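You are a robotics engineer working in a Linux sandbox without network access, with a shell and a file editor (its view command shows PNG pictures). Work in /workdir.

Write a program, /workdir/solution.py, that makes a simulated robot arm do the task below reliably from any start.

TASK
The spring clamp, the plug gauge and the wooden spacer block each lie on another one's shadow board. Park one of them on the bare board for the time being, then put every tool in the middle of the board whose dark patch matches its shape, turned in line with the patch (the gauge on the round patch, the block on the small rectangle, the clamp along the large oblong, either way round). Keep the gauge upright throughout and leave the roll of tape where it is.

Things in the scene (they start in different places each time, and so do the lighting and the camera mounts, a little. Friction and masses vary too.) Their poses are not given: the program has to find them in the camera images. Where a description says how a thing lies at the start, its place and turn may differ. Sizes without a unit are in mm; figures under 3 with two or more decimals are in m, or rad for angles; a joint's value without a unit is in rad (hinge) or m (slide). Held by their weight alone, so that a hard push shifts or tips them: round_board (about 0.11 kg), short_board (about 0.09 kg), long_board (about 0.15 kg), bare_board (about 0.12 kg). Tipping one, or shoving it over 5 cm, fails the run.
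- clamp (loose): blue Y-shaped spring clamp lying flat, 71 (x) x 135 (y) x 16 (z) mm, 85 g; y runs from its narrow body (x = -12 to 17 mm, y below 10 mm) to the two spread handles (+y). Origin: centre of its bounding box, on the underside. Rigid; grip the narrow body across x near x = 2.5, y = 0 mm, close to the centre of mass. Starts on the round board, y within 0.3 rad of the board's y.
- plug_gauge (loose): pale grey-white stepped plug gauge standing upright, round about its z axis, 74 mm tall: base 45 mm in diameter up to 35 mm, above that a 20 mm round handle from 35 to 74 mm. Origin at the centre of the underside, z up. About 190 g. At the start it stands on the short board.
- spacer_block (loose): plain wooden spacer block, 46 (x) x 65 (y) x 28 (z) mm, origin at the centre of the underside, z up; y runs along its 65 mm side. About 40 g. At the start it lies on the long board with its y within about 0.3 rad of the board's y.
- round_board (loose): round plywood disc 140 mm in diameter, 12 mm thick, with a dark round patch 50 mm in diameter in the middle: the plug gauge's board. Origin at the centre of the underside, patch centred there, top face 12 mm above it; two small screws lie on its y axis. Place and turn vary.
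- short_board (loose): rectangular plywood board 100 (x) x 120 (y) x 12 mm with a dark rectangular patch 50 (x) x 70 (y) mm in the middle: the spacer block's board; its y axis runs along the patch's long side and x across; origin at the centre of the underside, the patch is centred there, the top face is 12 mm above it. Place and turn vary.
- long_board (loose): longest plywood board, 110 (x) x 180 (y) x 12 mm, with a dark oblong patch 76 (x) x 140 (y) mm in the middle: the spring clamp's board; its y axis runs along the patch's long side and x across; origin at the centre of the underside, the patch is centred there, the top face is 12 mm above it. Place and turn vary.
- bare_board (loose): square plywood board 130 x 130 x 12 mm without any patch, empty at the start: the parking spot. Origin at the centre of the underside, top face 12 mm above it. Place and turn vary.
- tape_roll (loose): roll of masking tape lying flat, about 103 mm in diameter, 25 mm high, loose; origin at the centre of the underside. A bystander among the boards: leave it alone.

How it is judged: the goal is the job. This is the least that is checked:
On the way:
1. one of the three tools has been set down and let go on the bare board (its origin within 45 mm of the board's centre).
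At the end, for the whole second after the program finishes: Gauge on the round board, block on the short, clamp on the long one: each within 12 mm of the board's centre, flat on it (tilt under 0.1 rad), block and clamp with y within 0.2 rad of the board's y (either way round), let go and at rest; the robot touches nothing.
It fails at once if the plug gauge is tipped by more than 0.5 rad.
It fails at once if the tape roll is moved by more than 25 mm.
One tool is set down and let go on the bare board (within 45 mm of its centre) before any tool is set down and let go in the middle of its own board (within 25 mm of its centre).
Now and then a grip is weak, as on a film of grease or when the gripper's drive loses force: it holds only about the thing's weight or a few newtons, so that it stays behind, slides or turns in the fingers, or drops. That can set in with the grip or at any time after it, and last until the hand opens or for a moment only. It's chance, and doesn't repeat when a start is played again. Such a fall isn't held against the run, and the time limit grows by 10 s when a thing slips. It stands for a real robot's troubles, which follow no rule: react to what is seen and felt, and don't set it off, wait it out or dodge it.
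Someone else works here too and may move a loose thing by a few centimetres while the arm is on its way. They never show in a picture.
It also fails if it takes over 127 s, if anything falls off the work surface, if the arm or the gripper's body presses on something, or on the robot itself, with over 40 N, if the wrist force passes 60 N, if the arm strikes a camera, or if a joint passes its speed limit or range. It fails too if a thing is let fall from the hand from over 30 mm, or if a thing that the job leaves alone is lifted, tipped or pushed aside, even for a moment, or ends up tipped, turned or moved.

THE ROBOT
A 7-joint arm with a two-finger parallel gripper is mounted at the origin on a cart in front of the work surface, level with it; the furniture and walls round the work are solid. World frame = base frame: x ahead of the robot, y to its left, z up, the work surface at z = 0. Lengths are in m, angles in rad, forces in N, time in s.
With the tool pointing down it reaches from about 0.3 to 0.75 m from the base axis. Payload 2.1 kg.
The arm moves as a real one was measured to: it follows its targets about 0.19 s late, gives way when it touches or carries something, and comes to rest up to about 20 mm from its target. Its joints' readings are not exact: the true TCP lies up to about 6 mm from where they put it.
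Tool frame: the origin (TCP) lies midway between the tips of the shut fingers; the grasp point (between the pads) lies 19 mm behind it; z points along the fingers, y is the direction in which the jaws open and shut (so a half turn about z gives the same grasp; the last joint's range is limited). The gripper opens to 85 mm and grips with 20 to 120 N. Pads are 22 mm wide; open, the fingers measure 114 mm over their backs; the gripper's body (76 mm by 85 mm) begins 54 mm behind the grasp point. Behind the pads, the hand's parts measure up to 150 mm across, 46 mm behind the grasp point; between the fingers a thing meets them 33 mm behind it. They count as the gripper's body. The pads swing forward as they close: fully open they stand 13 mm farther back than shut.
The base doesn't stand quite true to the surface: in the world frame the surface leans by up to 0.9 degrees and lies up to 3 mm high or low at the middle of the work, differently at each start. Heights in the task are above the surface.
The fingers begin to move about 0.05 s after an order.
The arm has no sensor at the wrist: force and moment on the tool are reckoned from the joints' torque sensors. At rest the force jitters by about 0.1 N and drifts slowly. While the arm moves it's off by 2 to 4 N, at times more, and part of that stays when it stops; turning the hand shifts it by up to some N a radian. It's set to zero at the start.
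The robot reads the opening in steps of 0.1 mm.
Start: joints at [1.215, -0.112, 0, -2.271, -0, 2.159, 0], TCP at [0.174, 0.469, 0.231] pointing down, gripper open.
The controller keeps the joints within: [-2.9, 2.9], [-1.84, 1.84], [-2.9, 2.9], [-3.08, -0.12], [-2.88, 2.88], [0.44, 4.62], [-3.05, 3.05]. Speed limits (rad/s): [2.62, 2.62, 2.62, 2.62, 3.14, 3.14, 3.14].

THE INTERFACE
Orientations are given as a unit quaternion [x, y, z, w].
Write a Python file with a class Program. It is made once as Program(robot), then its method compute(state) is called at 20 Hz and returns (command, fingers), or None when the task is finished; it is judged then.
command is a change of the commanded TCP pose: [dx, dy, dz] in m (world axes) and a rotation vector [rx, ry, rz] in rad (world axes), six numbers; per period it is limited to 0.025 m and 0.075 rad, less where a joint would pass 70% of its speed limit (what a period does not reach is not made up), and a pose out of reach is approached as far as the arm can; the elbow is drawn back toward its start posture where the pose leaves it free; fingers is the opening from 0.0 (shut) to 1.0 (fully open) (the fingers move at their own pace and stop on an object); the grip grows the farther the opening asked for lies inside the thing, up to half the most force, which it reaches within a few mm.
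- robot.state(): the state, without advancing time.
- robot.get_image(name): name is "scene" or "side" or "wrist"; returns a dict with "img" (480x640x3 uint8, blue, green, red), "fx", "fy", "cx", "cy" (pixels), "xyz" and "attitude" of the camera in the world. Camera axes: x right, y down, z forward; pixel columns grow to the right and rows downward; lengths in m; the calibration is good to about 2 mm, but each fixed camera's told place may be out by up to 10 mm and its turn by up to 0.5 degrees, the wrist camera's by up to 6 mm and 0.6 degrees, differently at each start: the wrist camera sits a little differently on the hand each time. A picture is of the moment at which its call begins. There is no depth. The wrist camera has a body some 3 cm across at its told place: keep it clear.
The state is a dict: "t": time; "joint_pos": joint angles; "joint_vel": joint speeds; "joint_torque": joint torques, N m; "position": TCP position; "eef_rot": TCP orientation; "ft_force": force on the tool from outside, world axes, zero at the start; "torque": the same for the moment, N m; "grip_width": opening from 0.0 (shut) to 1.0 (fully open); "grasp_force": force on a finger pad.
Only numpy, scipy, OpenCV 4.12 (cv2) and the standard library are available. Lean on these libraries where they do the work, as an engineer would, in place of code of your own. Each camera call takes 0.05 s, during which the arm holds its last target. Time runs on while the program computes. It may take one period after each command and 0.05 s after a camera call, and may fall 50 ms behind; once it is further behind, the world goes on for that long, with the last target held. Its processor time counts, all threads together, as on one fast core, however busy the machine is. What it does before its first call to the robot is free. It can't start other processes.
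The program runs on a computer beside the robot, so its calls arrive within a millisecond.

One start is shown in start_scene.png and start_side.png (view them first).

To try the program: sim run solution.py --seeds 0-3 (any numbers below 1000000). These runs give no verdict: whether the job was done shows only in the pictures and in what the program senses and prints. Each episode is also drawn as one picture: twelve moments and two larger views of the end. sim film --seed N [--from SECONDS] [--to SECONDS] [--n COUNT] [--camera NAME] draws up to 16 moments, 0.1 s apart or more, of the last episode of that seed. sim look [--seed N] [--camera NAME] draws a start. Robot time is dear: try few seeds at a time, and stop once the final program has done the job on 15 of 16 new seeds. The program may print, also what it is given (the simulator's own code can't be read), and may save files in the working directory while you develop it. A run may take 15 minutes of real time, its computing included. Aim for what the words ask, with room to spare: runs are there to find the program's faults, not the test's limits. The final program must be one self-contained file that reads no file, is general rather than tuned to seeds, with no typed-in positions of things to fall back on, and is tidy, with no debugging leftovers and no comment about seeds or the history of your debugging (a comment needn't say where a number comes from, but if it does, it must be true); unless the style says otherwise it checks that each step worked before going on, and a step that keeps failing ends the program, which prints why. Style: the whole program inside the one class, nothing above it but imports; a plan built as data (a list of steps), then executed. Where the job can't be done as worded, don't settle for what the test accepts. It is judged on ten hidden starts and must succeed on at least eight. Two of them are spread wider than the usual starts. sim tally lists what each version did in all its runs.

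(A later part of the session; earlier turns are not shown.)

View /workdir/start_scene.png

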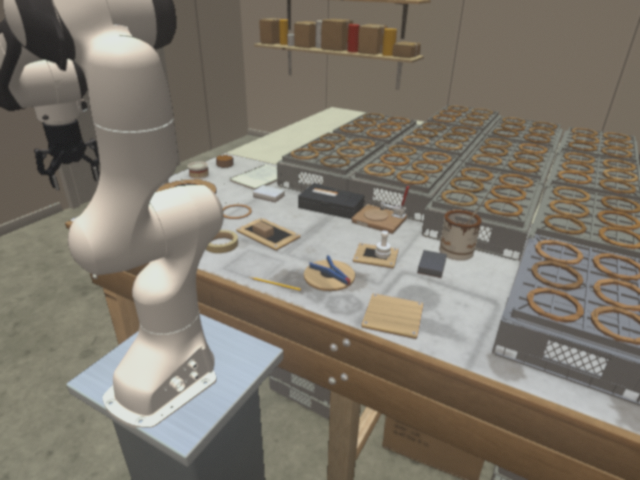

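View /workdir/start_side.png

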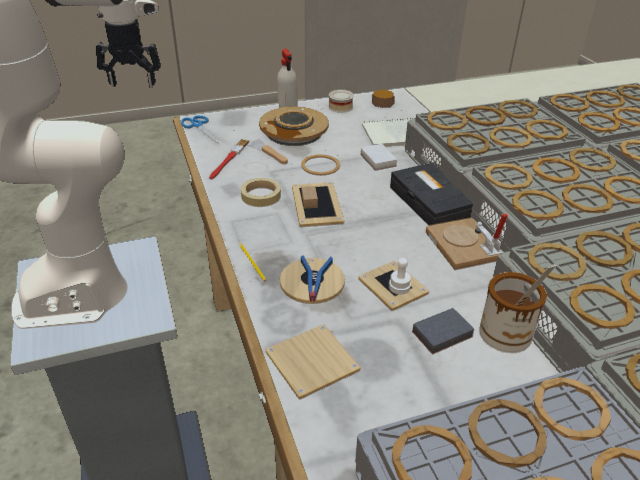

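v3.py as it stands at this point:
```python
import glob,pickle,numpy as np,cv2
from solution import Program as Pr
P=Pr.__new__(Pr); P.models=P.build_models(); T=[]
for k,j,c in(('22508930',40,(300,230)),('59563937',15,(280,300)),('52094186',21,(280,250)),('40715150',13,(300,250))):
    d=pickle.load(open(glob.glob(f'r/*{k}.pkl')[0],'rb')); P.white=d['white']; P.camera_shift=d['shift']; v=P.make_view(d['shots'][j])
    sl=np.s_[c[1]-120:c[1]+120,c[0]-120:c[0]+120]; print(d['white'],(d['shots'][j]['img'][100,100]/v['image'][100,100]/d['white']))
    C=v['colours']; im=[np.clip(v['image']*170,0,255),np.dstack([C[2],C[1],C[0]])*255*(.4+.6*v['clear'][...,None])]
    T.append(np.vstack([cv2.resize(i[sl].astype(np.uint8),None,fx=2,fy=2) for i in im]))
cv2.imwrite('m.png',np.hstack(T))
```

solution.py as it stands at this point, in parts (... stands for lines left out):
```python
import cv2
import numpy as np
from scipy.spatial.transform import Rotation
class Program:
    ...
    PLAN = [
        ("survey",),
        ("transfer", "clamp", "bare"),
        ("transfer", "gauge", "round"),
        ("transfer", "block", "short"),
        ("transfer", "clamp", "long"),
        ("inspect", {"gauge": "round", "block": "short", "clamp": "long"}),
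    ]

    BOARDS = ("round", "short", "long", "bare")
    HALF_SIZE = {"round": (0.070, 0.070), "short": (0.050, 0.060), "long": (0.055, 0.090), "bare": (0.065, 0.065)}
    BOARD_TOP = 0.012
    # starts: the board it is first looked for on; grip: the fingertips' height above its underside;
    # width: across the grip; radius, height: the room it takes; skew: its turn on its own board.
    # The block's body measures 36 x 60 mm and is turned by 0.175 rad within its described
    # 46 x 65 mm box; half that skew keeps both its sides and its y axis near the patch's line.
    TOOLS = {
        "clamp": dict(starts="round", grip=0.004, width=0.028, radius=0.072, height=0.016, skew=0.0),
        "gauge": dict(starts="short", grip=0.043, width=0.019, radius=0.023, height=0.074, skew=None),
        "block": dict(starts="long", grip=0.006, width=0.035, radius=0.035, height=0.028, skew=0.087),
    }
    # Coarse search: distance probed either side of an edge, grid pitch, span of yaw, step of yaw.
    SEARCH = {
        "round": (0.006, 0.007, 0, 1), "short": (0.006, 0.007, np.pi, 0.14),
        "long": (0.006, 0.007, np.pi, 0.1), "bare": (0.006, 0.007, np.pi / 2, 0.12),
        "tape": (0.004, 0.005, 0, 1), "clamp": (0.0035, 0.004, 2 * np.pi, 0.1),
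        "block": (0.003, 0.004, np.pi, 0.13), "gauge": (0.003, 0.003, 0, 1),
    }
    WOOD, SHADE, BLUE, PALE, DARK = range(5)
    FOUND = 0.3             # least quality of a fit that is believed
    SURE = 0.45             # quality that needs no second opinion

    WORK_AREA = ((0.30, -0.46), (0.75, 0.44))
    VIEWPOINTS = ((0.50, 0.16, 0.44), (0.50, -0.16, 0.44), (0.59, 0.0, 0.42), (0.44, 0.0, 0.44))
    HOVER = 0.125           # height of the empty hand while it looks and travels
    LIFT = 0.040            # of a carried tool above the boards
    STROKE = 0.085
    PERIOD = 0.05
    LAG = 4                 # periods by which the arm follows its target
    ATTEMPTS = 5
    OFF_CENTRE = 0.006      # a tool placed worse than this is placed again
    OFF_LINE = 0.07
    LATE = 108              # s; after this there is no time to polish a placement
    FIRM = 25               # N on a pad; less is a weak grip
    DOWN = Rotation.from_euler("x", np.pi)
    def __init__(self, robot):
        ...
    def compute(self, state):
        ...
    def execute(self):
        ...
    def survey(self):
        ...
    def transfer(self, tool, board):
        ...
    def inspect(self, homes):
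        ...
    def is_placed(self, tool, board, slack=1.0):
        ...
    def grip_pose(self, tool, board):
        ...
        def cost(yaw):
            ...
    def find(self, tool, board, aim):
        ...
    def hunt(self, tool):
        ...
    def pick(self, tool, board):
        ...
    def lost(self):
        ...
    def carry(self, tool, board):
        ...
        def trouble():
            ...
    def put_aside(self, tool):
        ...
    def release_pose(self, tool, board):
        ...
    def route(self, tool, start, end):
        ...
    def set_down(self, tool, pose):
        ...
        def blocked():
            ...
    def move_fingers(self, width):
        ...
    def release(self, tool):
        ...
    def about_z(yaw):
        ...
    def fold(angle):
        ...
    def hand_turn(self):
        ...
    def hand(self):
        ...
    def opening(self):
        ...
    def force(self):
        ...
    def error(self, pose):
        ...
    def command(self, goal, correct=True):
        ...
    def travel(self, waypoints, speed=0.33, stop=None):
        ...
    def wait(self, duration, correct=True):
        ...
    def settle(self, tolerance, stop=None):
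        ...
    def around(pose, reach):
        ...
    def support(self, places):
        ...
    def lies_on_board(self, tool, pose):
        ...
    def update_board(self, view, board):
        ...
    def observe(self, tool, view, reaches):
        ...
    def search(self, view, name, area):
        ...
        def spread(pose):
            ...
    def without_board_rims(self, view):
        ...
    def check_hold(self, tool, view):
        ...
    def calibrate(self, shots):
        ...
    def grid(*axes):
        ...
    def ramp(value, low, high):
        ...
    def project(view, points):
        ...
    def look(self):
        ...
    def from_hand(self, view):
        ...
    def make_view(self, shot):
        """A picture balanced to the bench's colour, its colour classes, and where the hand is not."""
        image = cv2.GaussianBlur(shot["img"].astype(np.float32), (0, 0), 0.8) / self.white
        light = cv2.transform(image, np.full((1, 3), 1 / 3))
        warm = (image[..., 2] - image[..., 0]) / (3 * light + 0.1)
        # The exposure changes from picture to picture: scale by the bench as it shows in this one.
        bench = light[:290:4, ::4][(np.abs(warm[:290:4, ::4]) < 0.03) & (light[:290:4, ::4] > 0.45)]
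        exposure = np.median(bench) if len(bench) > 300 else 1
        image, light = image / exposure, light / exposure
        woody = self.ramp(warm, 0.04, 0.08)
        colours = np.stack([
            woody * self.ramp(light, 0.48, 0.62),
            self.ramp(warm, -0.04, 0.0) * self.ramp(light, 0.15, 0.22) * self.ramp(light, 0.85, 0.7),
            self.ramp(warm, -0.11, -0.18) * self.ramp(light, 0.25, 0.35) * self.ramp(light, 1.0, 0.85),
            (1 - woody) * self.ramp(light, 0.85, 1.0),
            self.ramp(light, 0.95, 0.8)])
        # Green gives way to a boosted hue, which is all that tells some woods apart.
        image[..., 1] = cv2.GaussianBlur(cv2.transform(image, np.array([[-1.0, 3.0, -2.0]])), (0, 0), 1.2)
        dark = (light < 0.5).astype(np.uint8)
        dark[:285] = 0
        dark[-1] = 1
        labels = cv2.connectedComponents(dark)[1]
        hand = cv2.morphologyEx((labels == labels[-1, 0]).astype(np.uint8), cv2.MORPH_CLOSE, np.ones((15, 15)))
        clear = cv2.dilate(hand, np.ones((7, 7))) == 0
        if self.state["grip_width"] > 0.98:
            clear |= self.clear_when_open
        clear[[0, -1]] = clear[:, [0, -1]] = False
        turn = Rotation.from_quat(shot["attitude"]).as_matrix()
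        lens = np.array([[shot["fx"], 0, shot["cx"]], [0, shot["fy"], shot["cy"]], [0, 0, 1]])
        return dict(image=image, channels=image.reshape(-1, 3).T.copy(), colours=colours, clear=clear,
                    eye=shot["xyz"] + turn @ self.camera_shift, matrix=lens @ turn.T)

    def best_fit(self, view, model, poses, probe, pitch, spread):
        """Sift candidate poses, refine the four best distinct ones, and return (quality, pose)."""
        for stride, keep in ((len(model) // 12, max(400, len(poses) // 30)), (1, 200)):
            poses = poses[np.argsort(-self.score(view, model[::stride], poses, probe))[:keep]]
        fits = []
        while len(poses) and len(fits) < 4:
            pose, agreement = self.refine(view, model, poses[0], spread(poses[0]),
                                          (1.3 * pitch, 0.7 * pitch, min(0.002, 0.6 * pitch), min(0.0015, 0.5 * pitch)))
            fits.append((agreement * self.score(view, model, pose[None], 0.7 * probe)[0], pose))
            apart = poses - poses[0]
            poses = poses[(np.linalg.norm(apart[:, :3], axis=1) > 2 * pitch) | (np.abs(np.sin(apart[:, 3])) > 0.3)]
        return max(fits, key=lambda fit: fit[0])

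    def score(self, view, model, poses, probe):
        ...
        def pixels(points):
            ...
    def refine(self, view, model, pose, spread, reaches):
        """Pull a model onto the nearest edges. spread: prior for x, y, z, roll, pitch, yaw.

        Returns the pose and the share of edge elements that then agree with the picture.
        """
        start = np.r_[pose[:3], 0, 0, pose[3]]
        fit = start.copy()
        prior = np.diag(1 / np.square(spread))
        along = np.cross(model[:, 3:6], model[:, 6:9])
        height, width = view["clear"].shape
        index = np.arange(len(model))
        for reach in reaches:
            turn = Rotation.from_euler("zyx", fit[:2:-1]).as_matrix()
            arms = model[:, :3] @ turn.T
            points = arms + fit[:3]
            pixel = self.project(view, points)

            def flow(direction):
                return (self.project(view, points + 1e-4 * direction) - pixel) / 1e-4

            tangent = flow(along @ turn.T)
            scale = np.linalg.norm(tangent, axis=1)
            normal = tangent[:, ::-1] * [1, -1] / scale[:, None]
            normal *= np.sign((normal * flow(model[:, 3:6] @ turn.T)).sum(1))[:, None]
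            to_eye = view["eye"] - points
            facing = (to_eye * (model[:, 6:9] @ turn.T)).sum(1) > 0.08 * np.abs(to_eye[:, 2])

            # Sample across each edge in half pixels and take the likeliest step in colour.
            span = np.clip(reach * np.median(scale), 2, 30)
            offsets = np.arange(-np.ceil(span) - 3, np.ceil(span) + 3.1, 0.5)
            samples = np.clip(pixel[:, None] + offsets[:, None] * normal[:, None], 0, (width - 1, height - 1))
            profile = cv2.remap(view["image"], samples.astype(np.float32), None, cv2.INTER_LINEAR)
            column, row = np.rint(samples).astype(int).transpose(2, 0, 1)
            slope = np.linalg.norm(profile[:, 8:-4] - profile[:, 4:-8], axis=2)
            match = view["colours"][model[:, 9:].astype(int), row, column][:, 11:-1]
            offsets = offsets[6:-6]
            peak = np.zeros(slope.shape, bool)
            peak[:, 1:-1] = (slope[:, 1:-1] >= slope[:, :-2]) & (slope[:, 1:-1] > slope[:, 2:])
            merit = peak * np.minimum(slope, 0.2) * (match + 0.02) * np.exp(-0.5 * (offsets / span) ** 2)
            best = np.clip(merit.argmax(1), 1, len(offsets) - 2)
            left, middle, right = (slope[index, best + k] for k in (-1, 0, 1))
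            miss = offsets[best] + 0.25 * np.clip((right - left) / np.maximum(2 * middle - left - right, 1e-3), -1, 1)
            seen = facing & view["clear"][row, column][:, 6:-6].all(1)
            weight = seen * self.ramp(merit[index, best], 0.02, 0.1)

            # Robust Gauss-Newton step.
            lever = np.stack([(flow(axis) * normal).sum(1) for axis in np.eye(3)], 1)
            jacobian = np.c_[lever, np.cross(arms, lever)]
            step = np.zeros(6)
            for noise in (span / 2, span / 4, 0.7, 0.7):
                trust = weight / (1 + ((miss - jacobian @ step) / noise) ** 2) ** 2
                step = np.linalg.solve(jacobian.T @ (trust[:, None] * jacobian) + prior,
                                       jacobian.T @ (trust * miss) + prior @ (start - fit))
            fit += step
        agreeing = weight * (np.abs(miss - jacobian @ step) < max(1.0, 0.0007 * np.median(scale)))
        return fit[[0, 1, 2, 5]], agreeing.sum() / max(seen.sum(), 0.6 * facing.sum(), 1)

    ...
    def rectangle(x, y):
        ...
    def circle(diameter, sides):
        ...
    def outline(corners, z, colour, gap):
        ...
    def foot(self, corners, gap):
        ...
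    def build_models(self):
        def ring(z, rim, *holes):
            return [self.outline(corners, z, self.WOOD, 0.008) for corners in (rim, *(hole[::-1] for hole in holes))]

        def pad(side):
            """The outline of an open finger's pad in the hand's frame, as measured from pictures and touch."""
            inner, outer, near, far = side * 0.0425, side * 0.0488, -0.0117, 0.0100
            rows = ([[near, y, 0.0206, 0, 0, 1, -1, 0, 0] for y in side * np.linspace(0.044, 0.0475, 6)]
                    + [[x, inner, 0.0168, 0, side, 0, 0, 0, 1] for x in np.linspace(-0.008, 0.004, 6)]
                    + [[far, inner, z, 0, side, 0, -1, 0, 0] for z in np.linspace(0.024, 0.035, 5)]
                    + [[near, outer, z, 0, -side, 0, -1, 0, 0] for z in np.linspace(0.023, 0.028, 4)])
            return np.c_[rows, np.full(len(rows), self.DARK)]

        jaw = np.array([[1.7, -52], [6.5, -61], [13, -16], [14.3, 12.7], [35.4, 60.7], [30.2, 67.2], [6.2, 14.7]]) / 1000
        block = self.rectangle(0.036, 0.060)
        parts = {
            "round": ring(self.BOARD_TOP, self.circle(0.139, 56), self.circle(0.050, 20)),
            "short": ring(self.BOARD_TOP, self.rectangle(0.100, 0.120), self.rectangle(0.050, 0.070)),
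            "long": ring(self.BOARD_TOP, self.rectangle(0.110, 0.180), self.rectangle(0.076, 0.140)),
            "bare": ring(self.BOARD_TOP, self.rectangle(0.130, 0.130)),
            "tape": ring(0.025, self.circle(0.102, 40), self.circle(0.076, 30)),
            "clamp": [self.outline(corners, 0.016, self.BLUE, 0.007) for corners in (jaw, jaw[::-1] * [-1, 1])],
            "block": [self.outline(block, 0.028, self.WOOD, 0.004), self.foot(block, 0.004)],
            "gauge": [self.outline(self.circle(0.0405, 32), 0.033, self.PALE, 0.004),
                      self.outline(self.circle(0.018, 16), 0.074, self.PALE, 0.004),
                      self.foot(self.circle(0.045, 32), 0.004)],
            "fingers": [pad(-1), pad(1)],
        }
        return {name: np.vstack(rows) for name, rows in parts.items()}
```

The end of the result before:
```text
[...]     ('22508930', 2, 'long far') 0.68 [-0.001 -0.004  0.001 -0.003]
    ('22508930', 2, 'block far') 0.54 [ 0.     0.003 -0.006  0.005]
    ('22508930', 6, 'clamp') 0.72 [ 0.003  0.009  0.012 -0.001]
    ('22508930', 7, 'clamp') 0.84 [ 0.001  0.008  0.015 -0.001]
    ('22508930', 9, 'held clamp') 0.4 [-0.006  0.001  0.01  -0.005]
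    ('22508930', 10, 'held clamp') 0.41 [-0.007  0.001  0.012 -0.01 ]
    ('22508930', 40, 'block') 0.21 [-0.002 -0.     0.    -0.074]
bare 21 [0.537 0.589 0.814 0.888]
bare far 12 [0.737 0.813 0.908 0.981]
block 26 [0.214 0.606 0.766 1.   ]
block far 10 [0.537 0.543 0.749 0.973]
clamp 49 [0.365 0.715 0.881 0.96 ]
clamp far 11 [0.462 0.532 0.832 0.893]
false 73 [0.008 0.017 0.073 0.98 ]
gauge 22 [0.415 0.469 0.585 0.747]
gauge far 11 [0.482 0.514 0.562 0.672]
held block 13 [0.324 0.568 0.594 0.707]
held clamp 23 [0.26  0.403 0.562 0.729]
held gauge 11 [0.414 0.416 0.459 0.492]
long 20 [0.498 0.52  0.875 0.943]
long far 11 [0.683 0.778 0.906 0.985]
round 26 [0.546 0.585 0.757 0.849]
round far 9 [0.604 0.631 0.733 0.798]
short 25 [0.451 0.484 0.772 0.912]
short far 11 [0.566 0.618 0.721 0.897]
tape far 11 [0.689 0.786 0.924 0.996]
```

```bash
cd /workdir; sed 's/^        agreeing = weight/        self.dbg=(miss - jacobian @ step,weight,pixel,view,seen,np.median(scale))\n        agreeing = weight/' solution.py > sd.py; cat > v4.py <<'E'
import glob,pickle,numpy as np,cv2
from sd import Program as Pr
np.set_printoptions(precision=4,suppress=True,linewidth=200)
P=Pr.__new__(Pr); P.models=P.build_models(); T=[]; P.clear_when_open=False
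for k,j,c in(('22508930',40,(300,230)),('22508930',33,(300,230))):
    d=pickle.load(open(glob.glob(f'r/*{k}.pkl')[0],'rb')); P.white=d['white']; P.camera_shift=d['shift']; P.state=d['shots'][j]['st']; v=P.make_view(d['shots'][j])
    p=[f[3] for f in d['fits'] if f[0]==j][-1]; m=P.models['block']
    p2,a=P.refine(v,m,p,[1,1,.0003,.01,.01,1],(.002,.0015)); print(p,p2,a,P.score(v,m,p2[None],.0021)); print(P.dbg[0].round(1),P.dbg[1].round(1))
    sl=np.s_[c[1]-80:c[1]+80,c[0]-80:c[0]+80]
    I=cv2.resize(np.clip((v['image']+[0,.4,0])*170,0,255)[sl].astype(np.uint8),None,fx=5,fy=5,interpolation=cv2.INTER_CUBIC)
    for u,w,s,r in zip(P.dbg[2],P.dbg[1],P.dbg[4],P.dbg[0]):
        if s: cv2.circle(I,tuple(((u-c+80.5)*5).astype(int)),3,(0,255,0) if w>.6 and abs(r)<1.3 else (0,0,255),-1)
    T.append(I)
cv2.imwrite('m.png',np.hstack(T))
E
python3 v4.py
```

View /workdir/m.png

```text
[ 0.615  -0.0718  0.0144  0.2147] [ 0.615  -0.0718  0.0144  0.2148] 0.673579027088603 [0.7509]
[-0.  -0.4 -0.2  0.2 -0.4  0.3 -0.1 -0.1  0.1 -1.6 -0.   0.2 -0.1 -0.   0.4 -0.2  0.3  0.1 -0.   0.3 -0.   0.5  0.  -0.1 -0.1  0.2 -0.2 -0.  -0.1 -0.2 -0.  -0.4 -0.  -0.5  1.9  1.7  1.4  2.4  1.7
  0.8  0.3 -0.1 -0.2  2.6  2.3  2.1  2.2  2.1  0.7 -2.1  1.9  1.2 -1.7 -2.3  0.1  0.1  0.   0.2 -0.9 -0.2 -0.1 -0.1 -0.4  0.3  0.9 -0.3  0.4 -0.9 -0.7 -0.6 -0.2 -0.1  1.  -0.1  1.  -2.7  1.3 -2.2
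 -2.2  1.1  0.8 -0.6 -1.3 -1.4  2.4  2.1 -0.6 -1.8 -1.5 -1.5  0.1 -0.1 -2.2 -0.5  1.1  0.1] [0.2 0.8 0.9 0.7 1.  1.  1.  0.8 1.  1.  1.  1.  1.  1.  1.  1.  1.  1.  1.  1.  1.  1.  1.  1.  1.  1.  1.  1.  1.  1.  1.  1.  0.2 0.3 0.4 0.4 0.4 0.2 0.4 0.6 1.  1.  1.  1.  1.  1.  0.6 0.5 0.
 0.  0.  0.  0.  0.  0.  0.  0.  1.  0.5 0.6 0.7 0.7 1.  0.7 0.5 0.5 0.7 0.5 0.5 0.9 0.6 0.7 0.8 1.  1.  0.  0.8 0.  0.  0.8 1.  0.  0.  0.  0.  0.  0.  0.  0.  0.  0.  0.  0.  0.  0.  0. ]
[ 0.6155 -0.0717  0.015   0.2142] [ 0.6155 -0.0717  0.0149  0.2148] 0.6479270402182868 [0.8961]
[ 1.8  0.1  0.1  0.1  0.   0.5  0.1  0.1  0.2 -0.8  0.3 -0.1  0.   0.2  0.4  0.1 -0.3  0.  -0.1 -0.3  0.1  0.   0.1  0.   0.   0.1 -0.  -0.3  0.2  0.2 -0.2 -0.  -0.2 -0.1  2.7  2.4  2.2  2.4  2.
  2.3  2.1  1.9  1.7  2.1  1.8  1.7  1.8  1.8 -1.9  0.9  0.9  1.2  1.3  1.5 -1.3 -0.3  1.7  0.8  1.3  1.4  1.3  1.3  1.2  1.1  1.1  0.7  1.2  1.1  1.1  1.2  1.1  0.8  0.7  0.7  0.3  0.9  0.7  1.6
  1.6  0.8  1.2 -0.1  1.3 -0.3 -1.   0.8  0.6 -0.8  1.2 -0.7 -1.2  0.1  0.1 -1.3 -0.2  0.4] [0.4 0.5 0.8 1.  1.  1.  1.  0.9 1.  1.  1.  1.  1.  1.  1.  1.  1.  1.  1.  1.  1.  1.  1.  1.  1.  1.  1.  1.  1.  1.  1.  1.  1.  1.  1.  1.  1.  1.  1.  1.  1.  1.  1.  1.  1.  1.  0.4 0.4 0.
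 0.  0.  0.  0.  0.  0.  0.  0.  0.  0.  0.  0.  0.  0.  0.  0.  0.  0.  0.  0.  0.  0.  0.  0.7 0.7 0.8 0.7 0.7 0.7 0.7 1.  0.7 0.  0.  0.  0.  0.  0.  0.  0.  0.  0.  0.  0.  0.  0.  0. ]
```

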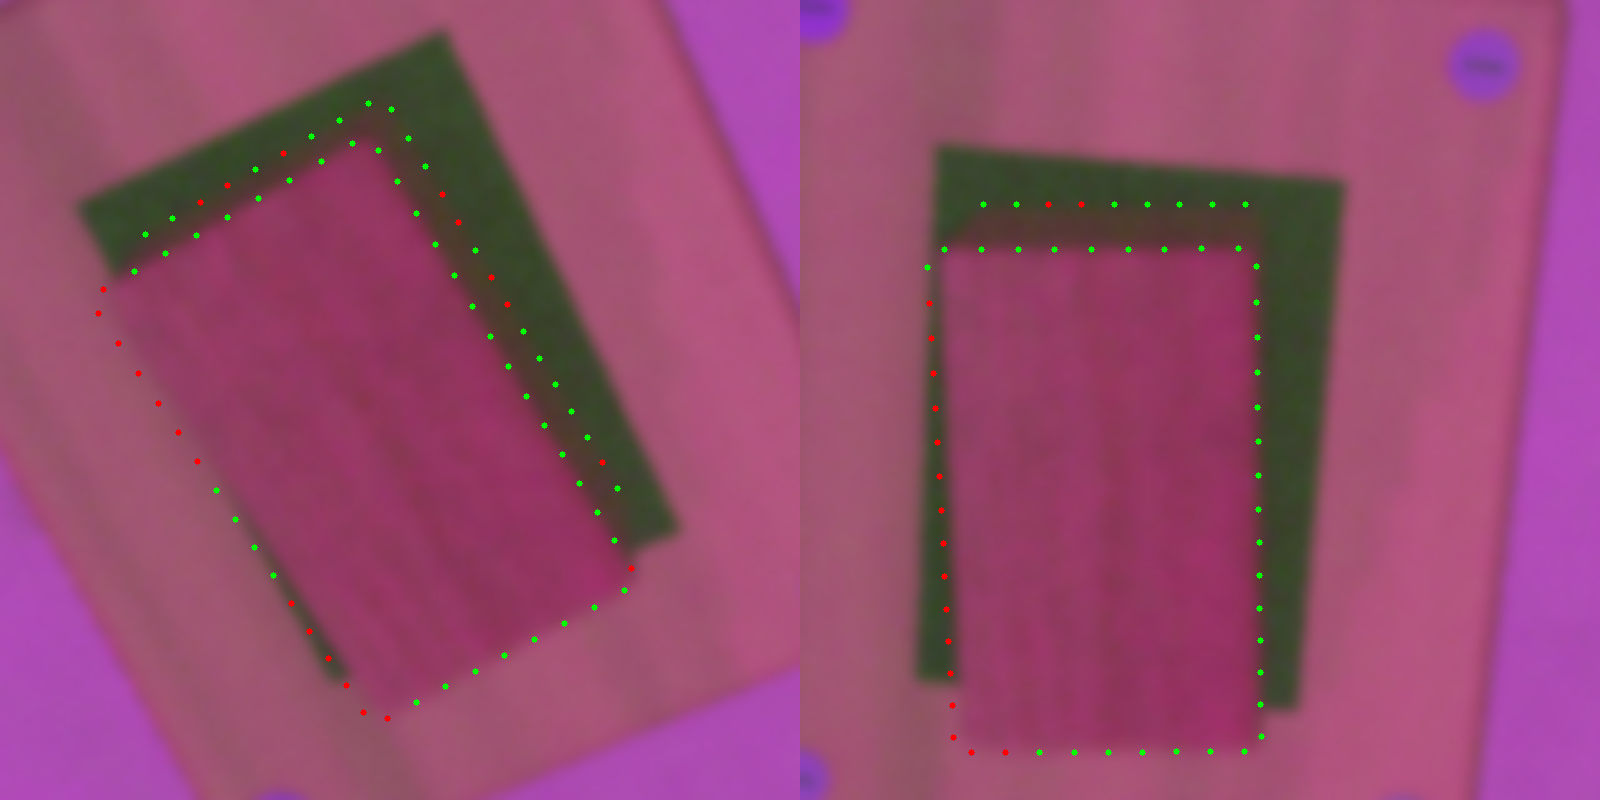

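```bash
cd /workdir; python3 - <<'E'
s=open('solution.py').read()
def rep(a,b):
    global s
    assert s.count(a)==1,a
    s=s.replace(a,b)
def between(a,b,new):
    global s
    i=s.index(a); j=s.index(b,i); s=s[:i]+new+s[j:]
rep("self.rectangle(0.036, 0.060)","self.rectangle(0.035, 0.060)")
rep("measures 36 x 60 mm and is turned by 0.175 rad within its described\n    # 46 x 65 mm box; half","measures 35 x 60 mm, which fills its described 46 x 65 mm box when turned\n    # by 0.19 rad; half")
rep("skew=0.087","skew=0.095")
between("        fits = []\n","            apart = ",'''        fits = []
        steps = np.linspace(-1, 1, 7)
        for _ in range(3):
            if len(poses) == 0:
                break
            free = spread(poses[0])
            nearby = poses[0] + self.grid(steps, steps, [0], steps) * np.minimum([*free[:3], free[5]], [pitch] * 3 + [0.1])
            sharpened = nearby[self.score(view, model, nearby, 0.5 * probe).argmax()]
            for start, reaches in ((poses[0], (1.3, 0.7, 0.4, 0.3)), (sharpened, (0.4, 0.3, 0.3))):
                pose, agreement = self.refine(view, model, start, free, pitch * np.array(reaches))
                fits.append((agreement * self.score(view, model, pose[None], 0.7 * probe)[0], pose))
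''')
rep("the four best","the three best")
open('solution.py','w').write(s)
E
time python3 replay.py solution | grep -v false
```

```text
solution
    ('40715150', 1, 'bare far') 0.91 [-0.001  0.005  0.01   0.005]
    ('40715150', 1, 'tape far') 0.69 [-0.004  0.005  0.006 -0.   ]
    ('40715150', 10, 'held gauge') 0.36 [-0.  0.  0.  0.]
    ('59563937', 8, 'gauge') 0.4 [-0.  0.  0.  0.]
    ('59563937', 15, 'held block') 0.36 [-0.    -0.     0.     0.004]
    ('59563937', 21, 'held clamp') 0.28 [ 0. -0.  0.  0.]
    ('52094186', 21, 'held clamp') 0.32 [ 0.    -0.    -0.    -0.002]
    ('60665467', 1, 'bare far') 0.74 [ 0.003  0.001  0.    -0.001]
    ('22508930', 2, 'long far') 0.68 [-0.001 -0.004  0.001 -0.003]
    ('22508930', 6, 'clamp') 0.73 [ 0.003  0.009  0.012 -0.002]
    ('22508930', 7, 'clamp') 0.86 [ 0.001  0.006  0.011 -0.001]
    ('22508930', 9, 'held clamp') 0.39 [-0.006  0.001  0.01  -0.005]
bare 21 [0.542 0.603 0.814 0.888]
bare far 12 [0.739 0.813 0.908 0.989]
block 26 [0.568 0.761 0.931 1.   ]
block far 10 [0.636 0.643 0.803 0.978]
clamp 49 [0.595 0.764 0.893 0.973]
clamp far 11 [0.462 0.532 0.832 0.893]
gauge 22 [0.399 0.477 0.587 0.749]
gauge far 11 [0.482 0.514 0.562 0.672]
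held block 13 [0.362 0.597 0.636 0.738]
held clamp 23 [0.281 0.393 0.562 0.729]
held gauge 11 [0.359 0.401 0.442 0.503]
long 20 [0.505 0.52  0.874 0.942]
long far 11 [0.685 0.778 0.911 0.985]
round 26 [0.546 0.589 0.752 0.842]
round far 9 [0.604 0.631 0.722 0.798]
short 25 [0.456 0.472 0.782 0.923]
short far 11 [0.566 0.628 0.721 0.897]
tape far 11 [0.689 0.786 0.924 0.997]

real	0m15.755s
user	0m55.291s
sys	0m0.506s
```

```bash
cd /workdir; sed -i 's/self.ramp(light, 0.85, 1.0),/self.ramp(light, 0.78, 0.92),/; s/FOUND = 0.3 /FOUND = 0.27/' solution.py; python3 replay.py solution | grep -E "false|gauge"; for s in $(seq 100 163); do f=$(sim look --seed $s --camera wrist | awk '{print $2}'); mv $f lk/w$s.png; done; python3 -c "
import cv2,numpy as np
I=[cv2.putText(cv2.resize(cv2.imread(f'lk/w{i}.png'),(240,180),interpolation=cv2.INTER_AREA),str(i),(180,20),0,.6,(0,255,255),2) for i in range(100,164)]
cv2.imwrite('m.png',np.vstack([np.hstack(I[i:i+8]) for i in range(0,64,8)]))"
```

View /workdir/m.png

```text
    ('40715150', 17, 'false') 0.88 [0. 0. 0. 0.]
    ('15687534', 18, 'false') 0.83 [0. 0. 0. 0.]
    ('59563937', 17, 'false') 0.95 [0. 0. 0. 0.]
    ('52094186', 17, 'false') 0.98 [0. 0. 0. 0.]
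false 73 [0.    0.011 0.056 0.981]
gauge 22 [0.408 0.481 0.605 0.764]
gauge far 11 [0.491 0.522 0.559 0.707]
held gauge 11 [0.401 0.435 0.469 0.537]
```

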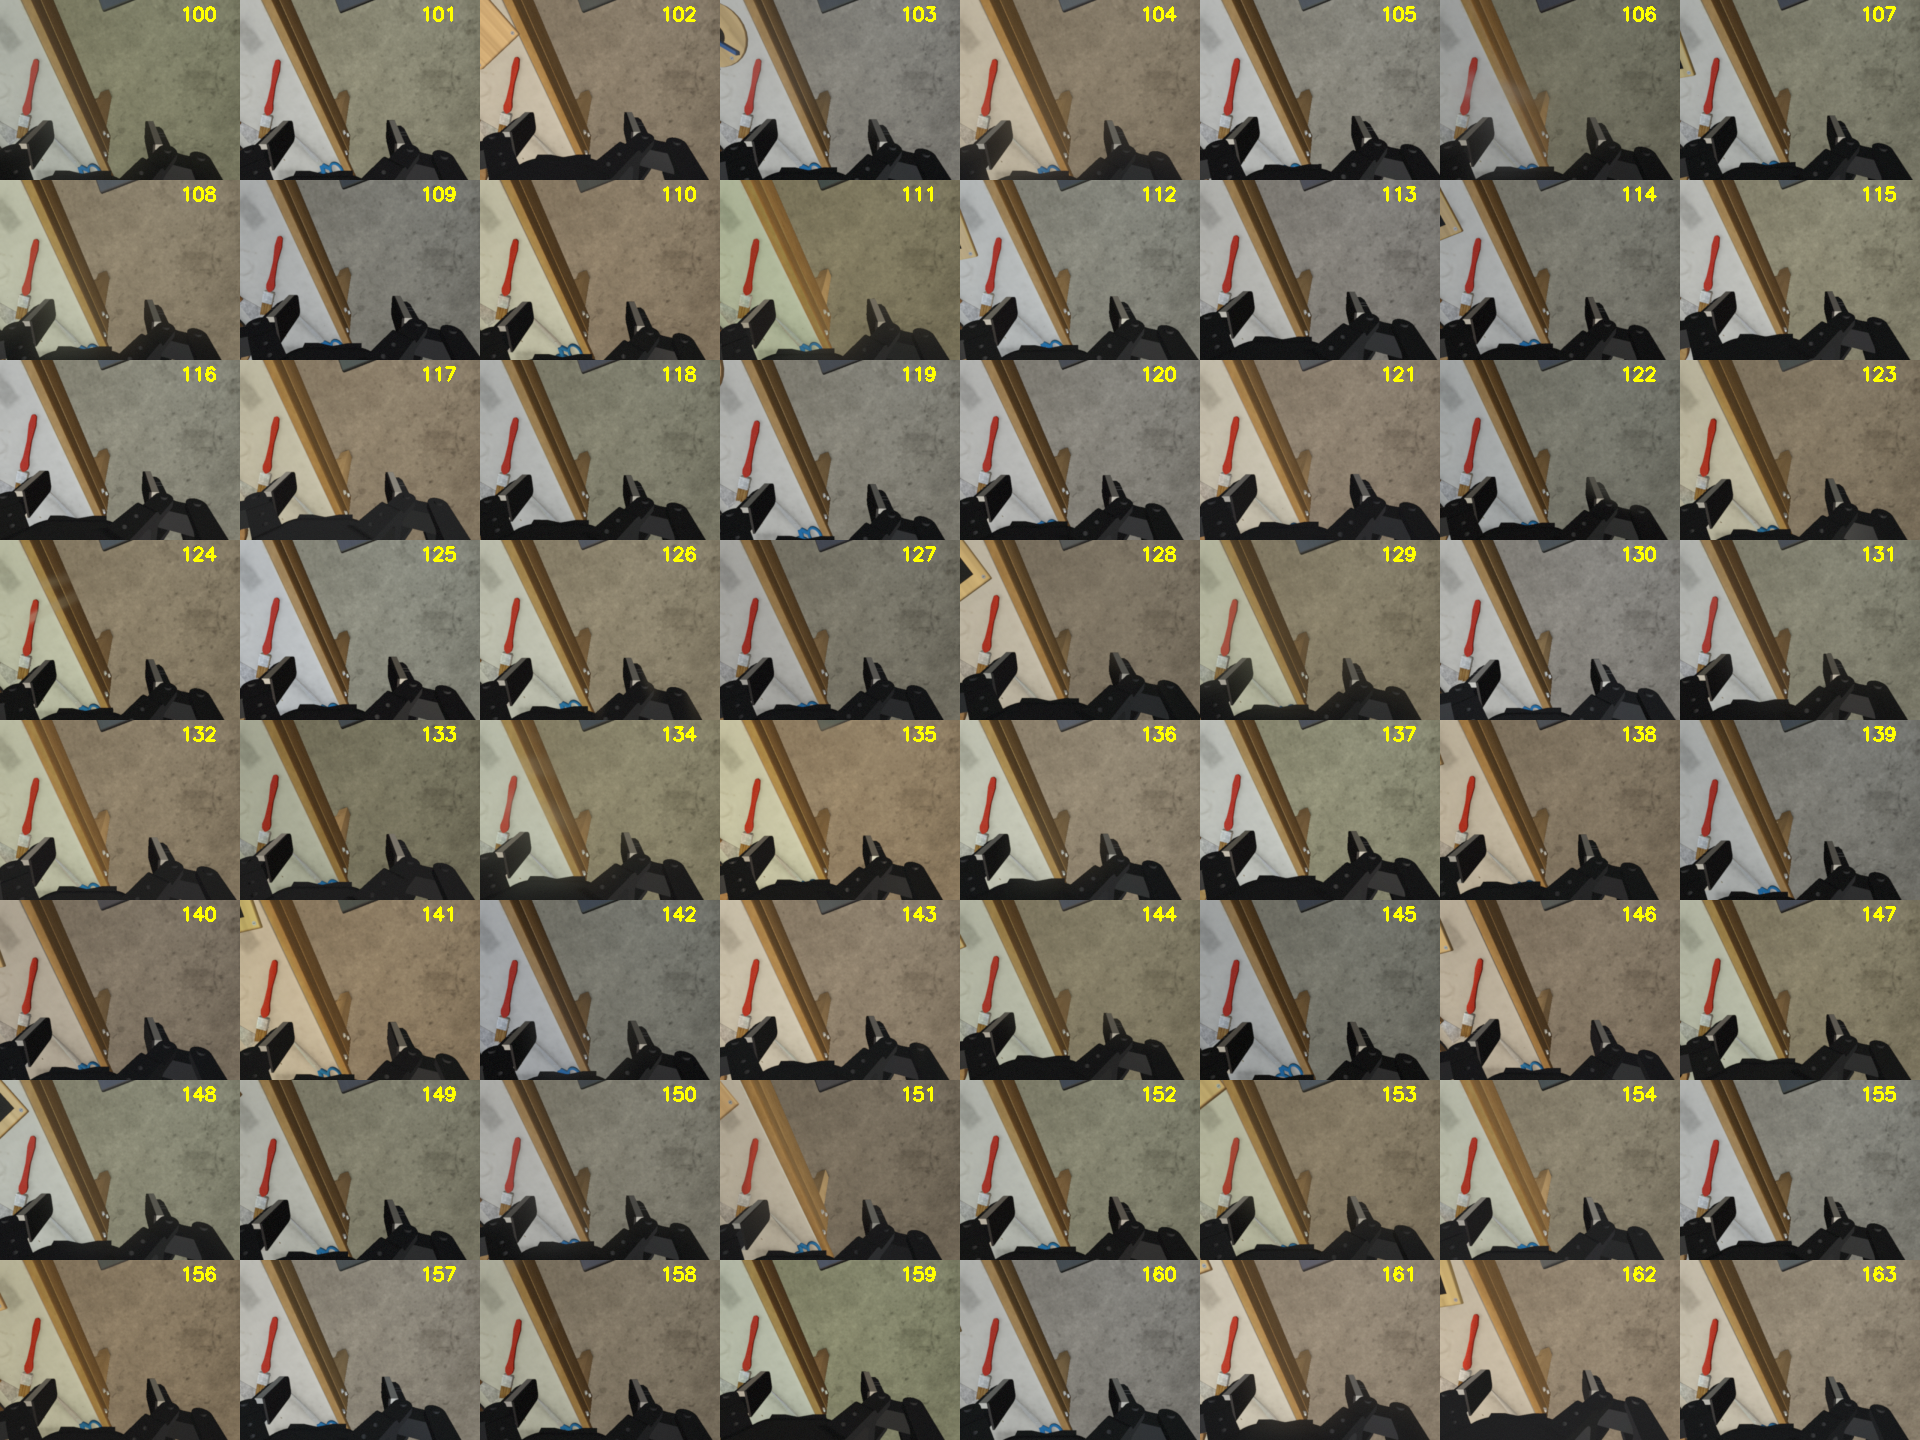

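```bash
cd /workdir; cat > q.py <<'E'
import sys,glob,pickle,collections,numpy as np
for f in sorted(glob.glob('r/*'))[-int(sys.argv[1]):]:
    d=pickle.load(open(f,'rb')); Q=collections.defaultdict(list); far=collections.defaultdict(float)
    for j,n,q,p,e,m in d['fits']:
        if n=='fingers' or e[2]>.4: far[n]=max(far[n],q)
        else: Q[('h' if abs(p[0])<.1 else '')+n].append(q)
    print(f[2:-4],'far',' '.join('%s %.2f'%kv for kv in far.items()),'\n     near min',' '.join('%s %.2f'%(k,min(v)) for k,v in Q.items()))
E
cat solution.py hook.py > dev.py; for s in 111 134 106 151 102; do sim run dev.py --seeds $s | grep -v -e drawn -e '^1 run'; done; python3 q.py 5; (cat solution.py hook.py; echo "WHO=dict(clamp=('drop',.2,.25),gauge=('drop',.4,.3))"; cat inj.py) > dev2.py; sim run dev2.py --seeds 15 | grep -v drawn
```

```text
seed 111: ran (57.65 s, 1.85 s of it while the program computed)
  peaks (forces smoothed over 0.04 s; joint_speed as a share of its limit): {'wrist_N': 5.71, 'joint_speed': 0.51}
  printed:
    All tools are on their own boards after 56.2 s.
    log 1799219725630502575
     18.28 RESULT clamp bare True 3.5 mm 0.083 rad
     29.83 RESULT gauge round True 3.5 mm -0.000 rad
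     41.93 RESULT block short True 2.0 mm 0.087 rad
     53.23 RESULT clamp long True 2.7 mm 0.019 rad
     53.48 RESULT clamp long True 2.7 mm 0.020 rad
     54.78 RESULT gauge round True 3.3 mm -0.000 rad
     56.23 RESULT block short True 1.6 mm 0.092 rad
seed 134: ran (60.68 s, 1.78 s of it while the program computed)
  peaks (forces smoothed over 0.04 s; joint_speed as a share of its limit): {'wrist_N': 7.43, 'joint_speed': 0.42}; upsets: ['bare_board was moved 31 mm at 12.5 s']
  printed:
    All tools are on their own boards after 59.3 s.
    log 1799219810549257049
     19.17 RESULT clamp bare True 1.6 mm -0.822 rad
     31.83 RESULT gauge round True 0.9 mm 0.000 rad
     43.73 RESULT block short True 3.2 mm 0.081 rad
     55.93 RESULT clamp long True 1.5 mm 0.014 rad
     56.18 RESULT clamp long True 1.4 mm 0.014 rad
     57.48 RESULT block short True 3.0 mm 0.084 rad
     59.33 RESULT gauge round True 1.0 mm 0.000 rad
seed 106: ran (65.06 s, 4.81 s of it while the program computed)
  peaks (forces smoothed over 0.04 s; joint_speed as a share of its limit): {'wrist_N': 8.22, 'joint_speed': 0.44}
  printed:
    All tools are on their own boards after 63.6 s.
    log 1799219896381772694
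     23.04 RESULT clamp bare True 2.4 mm -1.524 rad
     35.66 RESULT gauge round True 1.9 mm 0.000 rad
     48.26 RESULT block short True 3.8 mm 0.098 rad
     60.61 RESULT clamp long True 1.8 mm -0.009 rad
     60.77 RESULT clamp long True 1.9 mm -0.008 rad
     62.27 RESULT gauge round True 2.0 mm 0.000 rad
     63.62 RESULT block short True 3.7 mm 0.093 rad
seed 151: ran (58.07 s, 1.82 s of it while the program computed)
  peaks (forces smoothed over 0.04 s; joint_speed as a share of its limit): {'wrist_N': 9.51, 'joint_speed': 0.41}
  printed:
    All tools are on their own boards after 56.7 s.
    log 1799219968137093682
     18.97 RESULT clamp bare True 1.3 mm -0.274 rad
     31.52 RESULT gauge round True 5.3 mm 0.000 rad
     42.47 RESULT block short True 3.1 mm 0.104 rad
     53.27 RESULT clamp long True 1.3 mm 0.022 rad
     53.52 RESULT clamp long True 1.3 mm 0.022 rad
     54.77 RESULT block short True 3.1 mm 0.103 rad
     56.72 RESULT gauge round True 5.4 mm 0.000 rad
seed 102: ran (63.97 s, 1.17 s of it while the program computed)
  peaks (forces smoothed over 0.04 s; joint_speed as a share of its limit): {'wrist_N': 7.22, 'joint_speed': 0.38}; upsets: ['bare_board was moved 26 mm at 12.9 s']
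  printed:
    All tools are on their own boards after 62.6 s.
    log 1799220050343313923
     19.15 RESULT clamp bare True 1.6 mm -0.364 rad
     32.85 RESULT gauge round True 3.6 mm -0.000 rad
     47.36 RESULT block short True 2.5 mm 0.087 rad
     59.56 RESULT clamp long True 2.3 mm 0.005 rad
     59.66 RESULT clamp long True 2.3 mm 0.004 rad
     61.16 RESULT gauge round True 3.7 mm -0.000 rad
     62.56 RESULT block short True 2.9 mm 0.086 rad
1799219725630502575 far fingers 0.99 round 0.74 short 0.89 long 0.85 bare 0.99 tape 0.90 clamp 0.73 block 0.79 gauge 0.60 
     near min round 0.62 clamp 0.84 hclamp 0.53 bare 0.66 short 0.46 gauge 0.54 hgauge 0.32 long 0.53 block 0.83 hblock 0.61
1799219810549257049 far fingers 1.00 round 0.75 short 0.72 long 0.92 bare 0.89 tape 0.91 clamp 0.79 block 0.61 gauge 0.64 
     near min round 0.59 clamp 0.77 hclamp 0.59 bare 0.65 short 0.47 gauge 0.58 hgauge 0.44 long 0.54 block 0.76 hblock 0.66
1799219896381772694 far fingers 1.00 round 0.65 short 0.68 long 0.98 bare 0.98 tape 0.96 clamp 0.52 block 0.99 gauge 0.70 
     near min round 0.58 clamp 0.39 hclamp 0.38 bare 0.66 short 0.45 gauge 0.48 hgauge 0.40 long 0.72 block 0.68 hblock 0.58
1799219968137093682 far fingers 0.67 round 0.74 short 0.79 long 0.93 bare 0.95 tape 0.84 clamp 0.65 block 0.80 gauge 0.56 
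     near min round 0.59 clamp 0.85 hclamp 0.52 bare 0.75 short 0.46 gauge 0.46 hgauge 0.32 long 0.51 block 0.87 hblock 0.52
1799220050343313923 far fingers 1.00 round 0.64 short 0.84 long 0.92 bare 0.92 tape 0.94 clamp 0.77 block 0.89 gauge 0.48 
     near min round 0.55 clamp 0.71 hclamp 0.33 bare 0.57 short 0.46 gauge 0.52 hgauge 0.27 long 0.60 block 0.73 hblock 0.61
seed 15: ran (49.52 s, 2.37 s of it while the program computed)
  peaks (forces smoothed over 0.04 s; joint_speed as a share of its limit): {'wrist_N': 16.78, 'joint_speed': 0.44}
  printed:
    clamp to bare board, attempt 1: it fell on the way
    clamp to bare board, attempt 2: the fingers closed to 1 mm
    gauge to round board, attempt 1: the grip gave way while carrying
    Stopped at step transfer ['gauge', 'round']: the gauge is nowhere to be seen
    log 1799220127061284067
     13.26 RESULT inject clamp drop
     30.05 RESULT clamp bare True 3.2 mm 0.013 rad
     37.80 RESULT inject gauge drop
1 run
```

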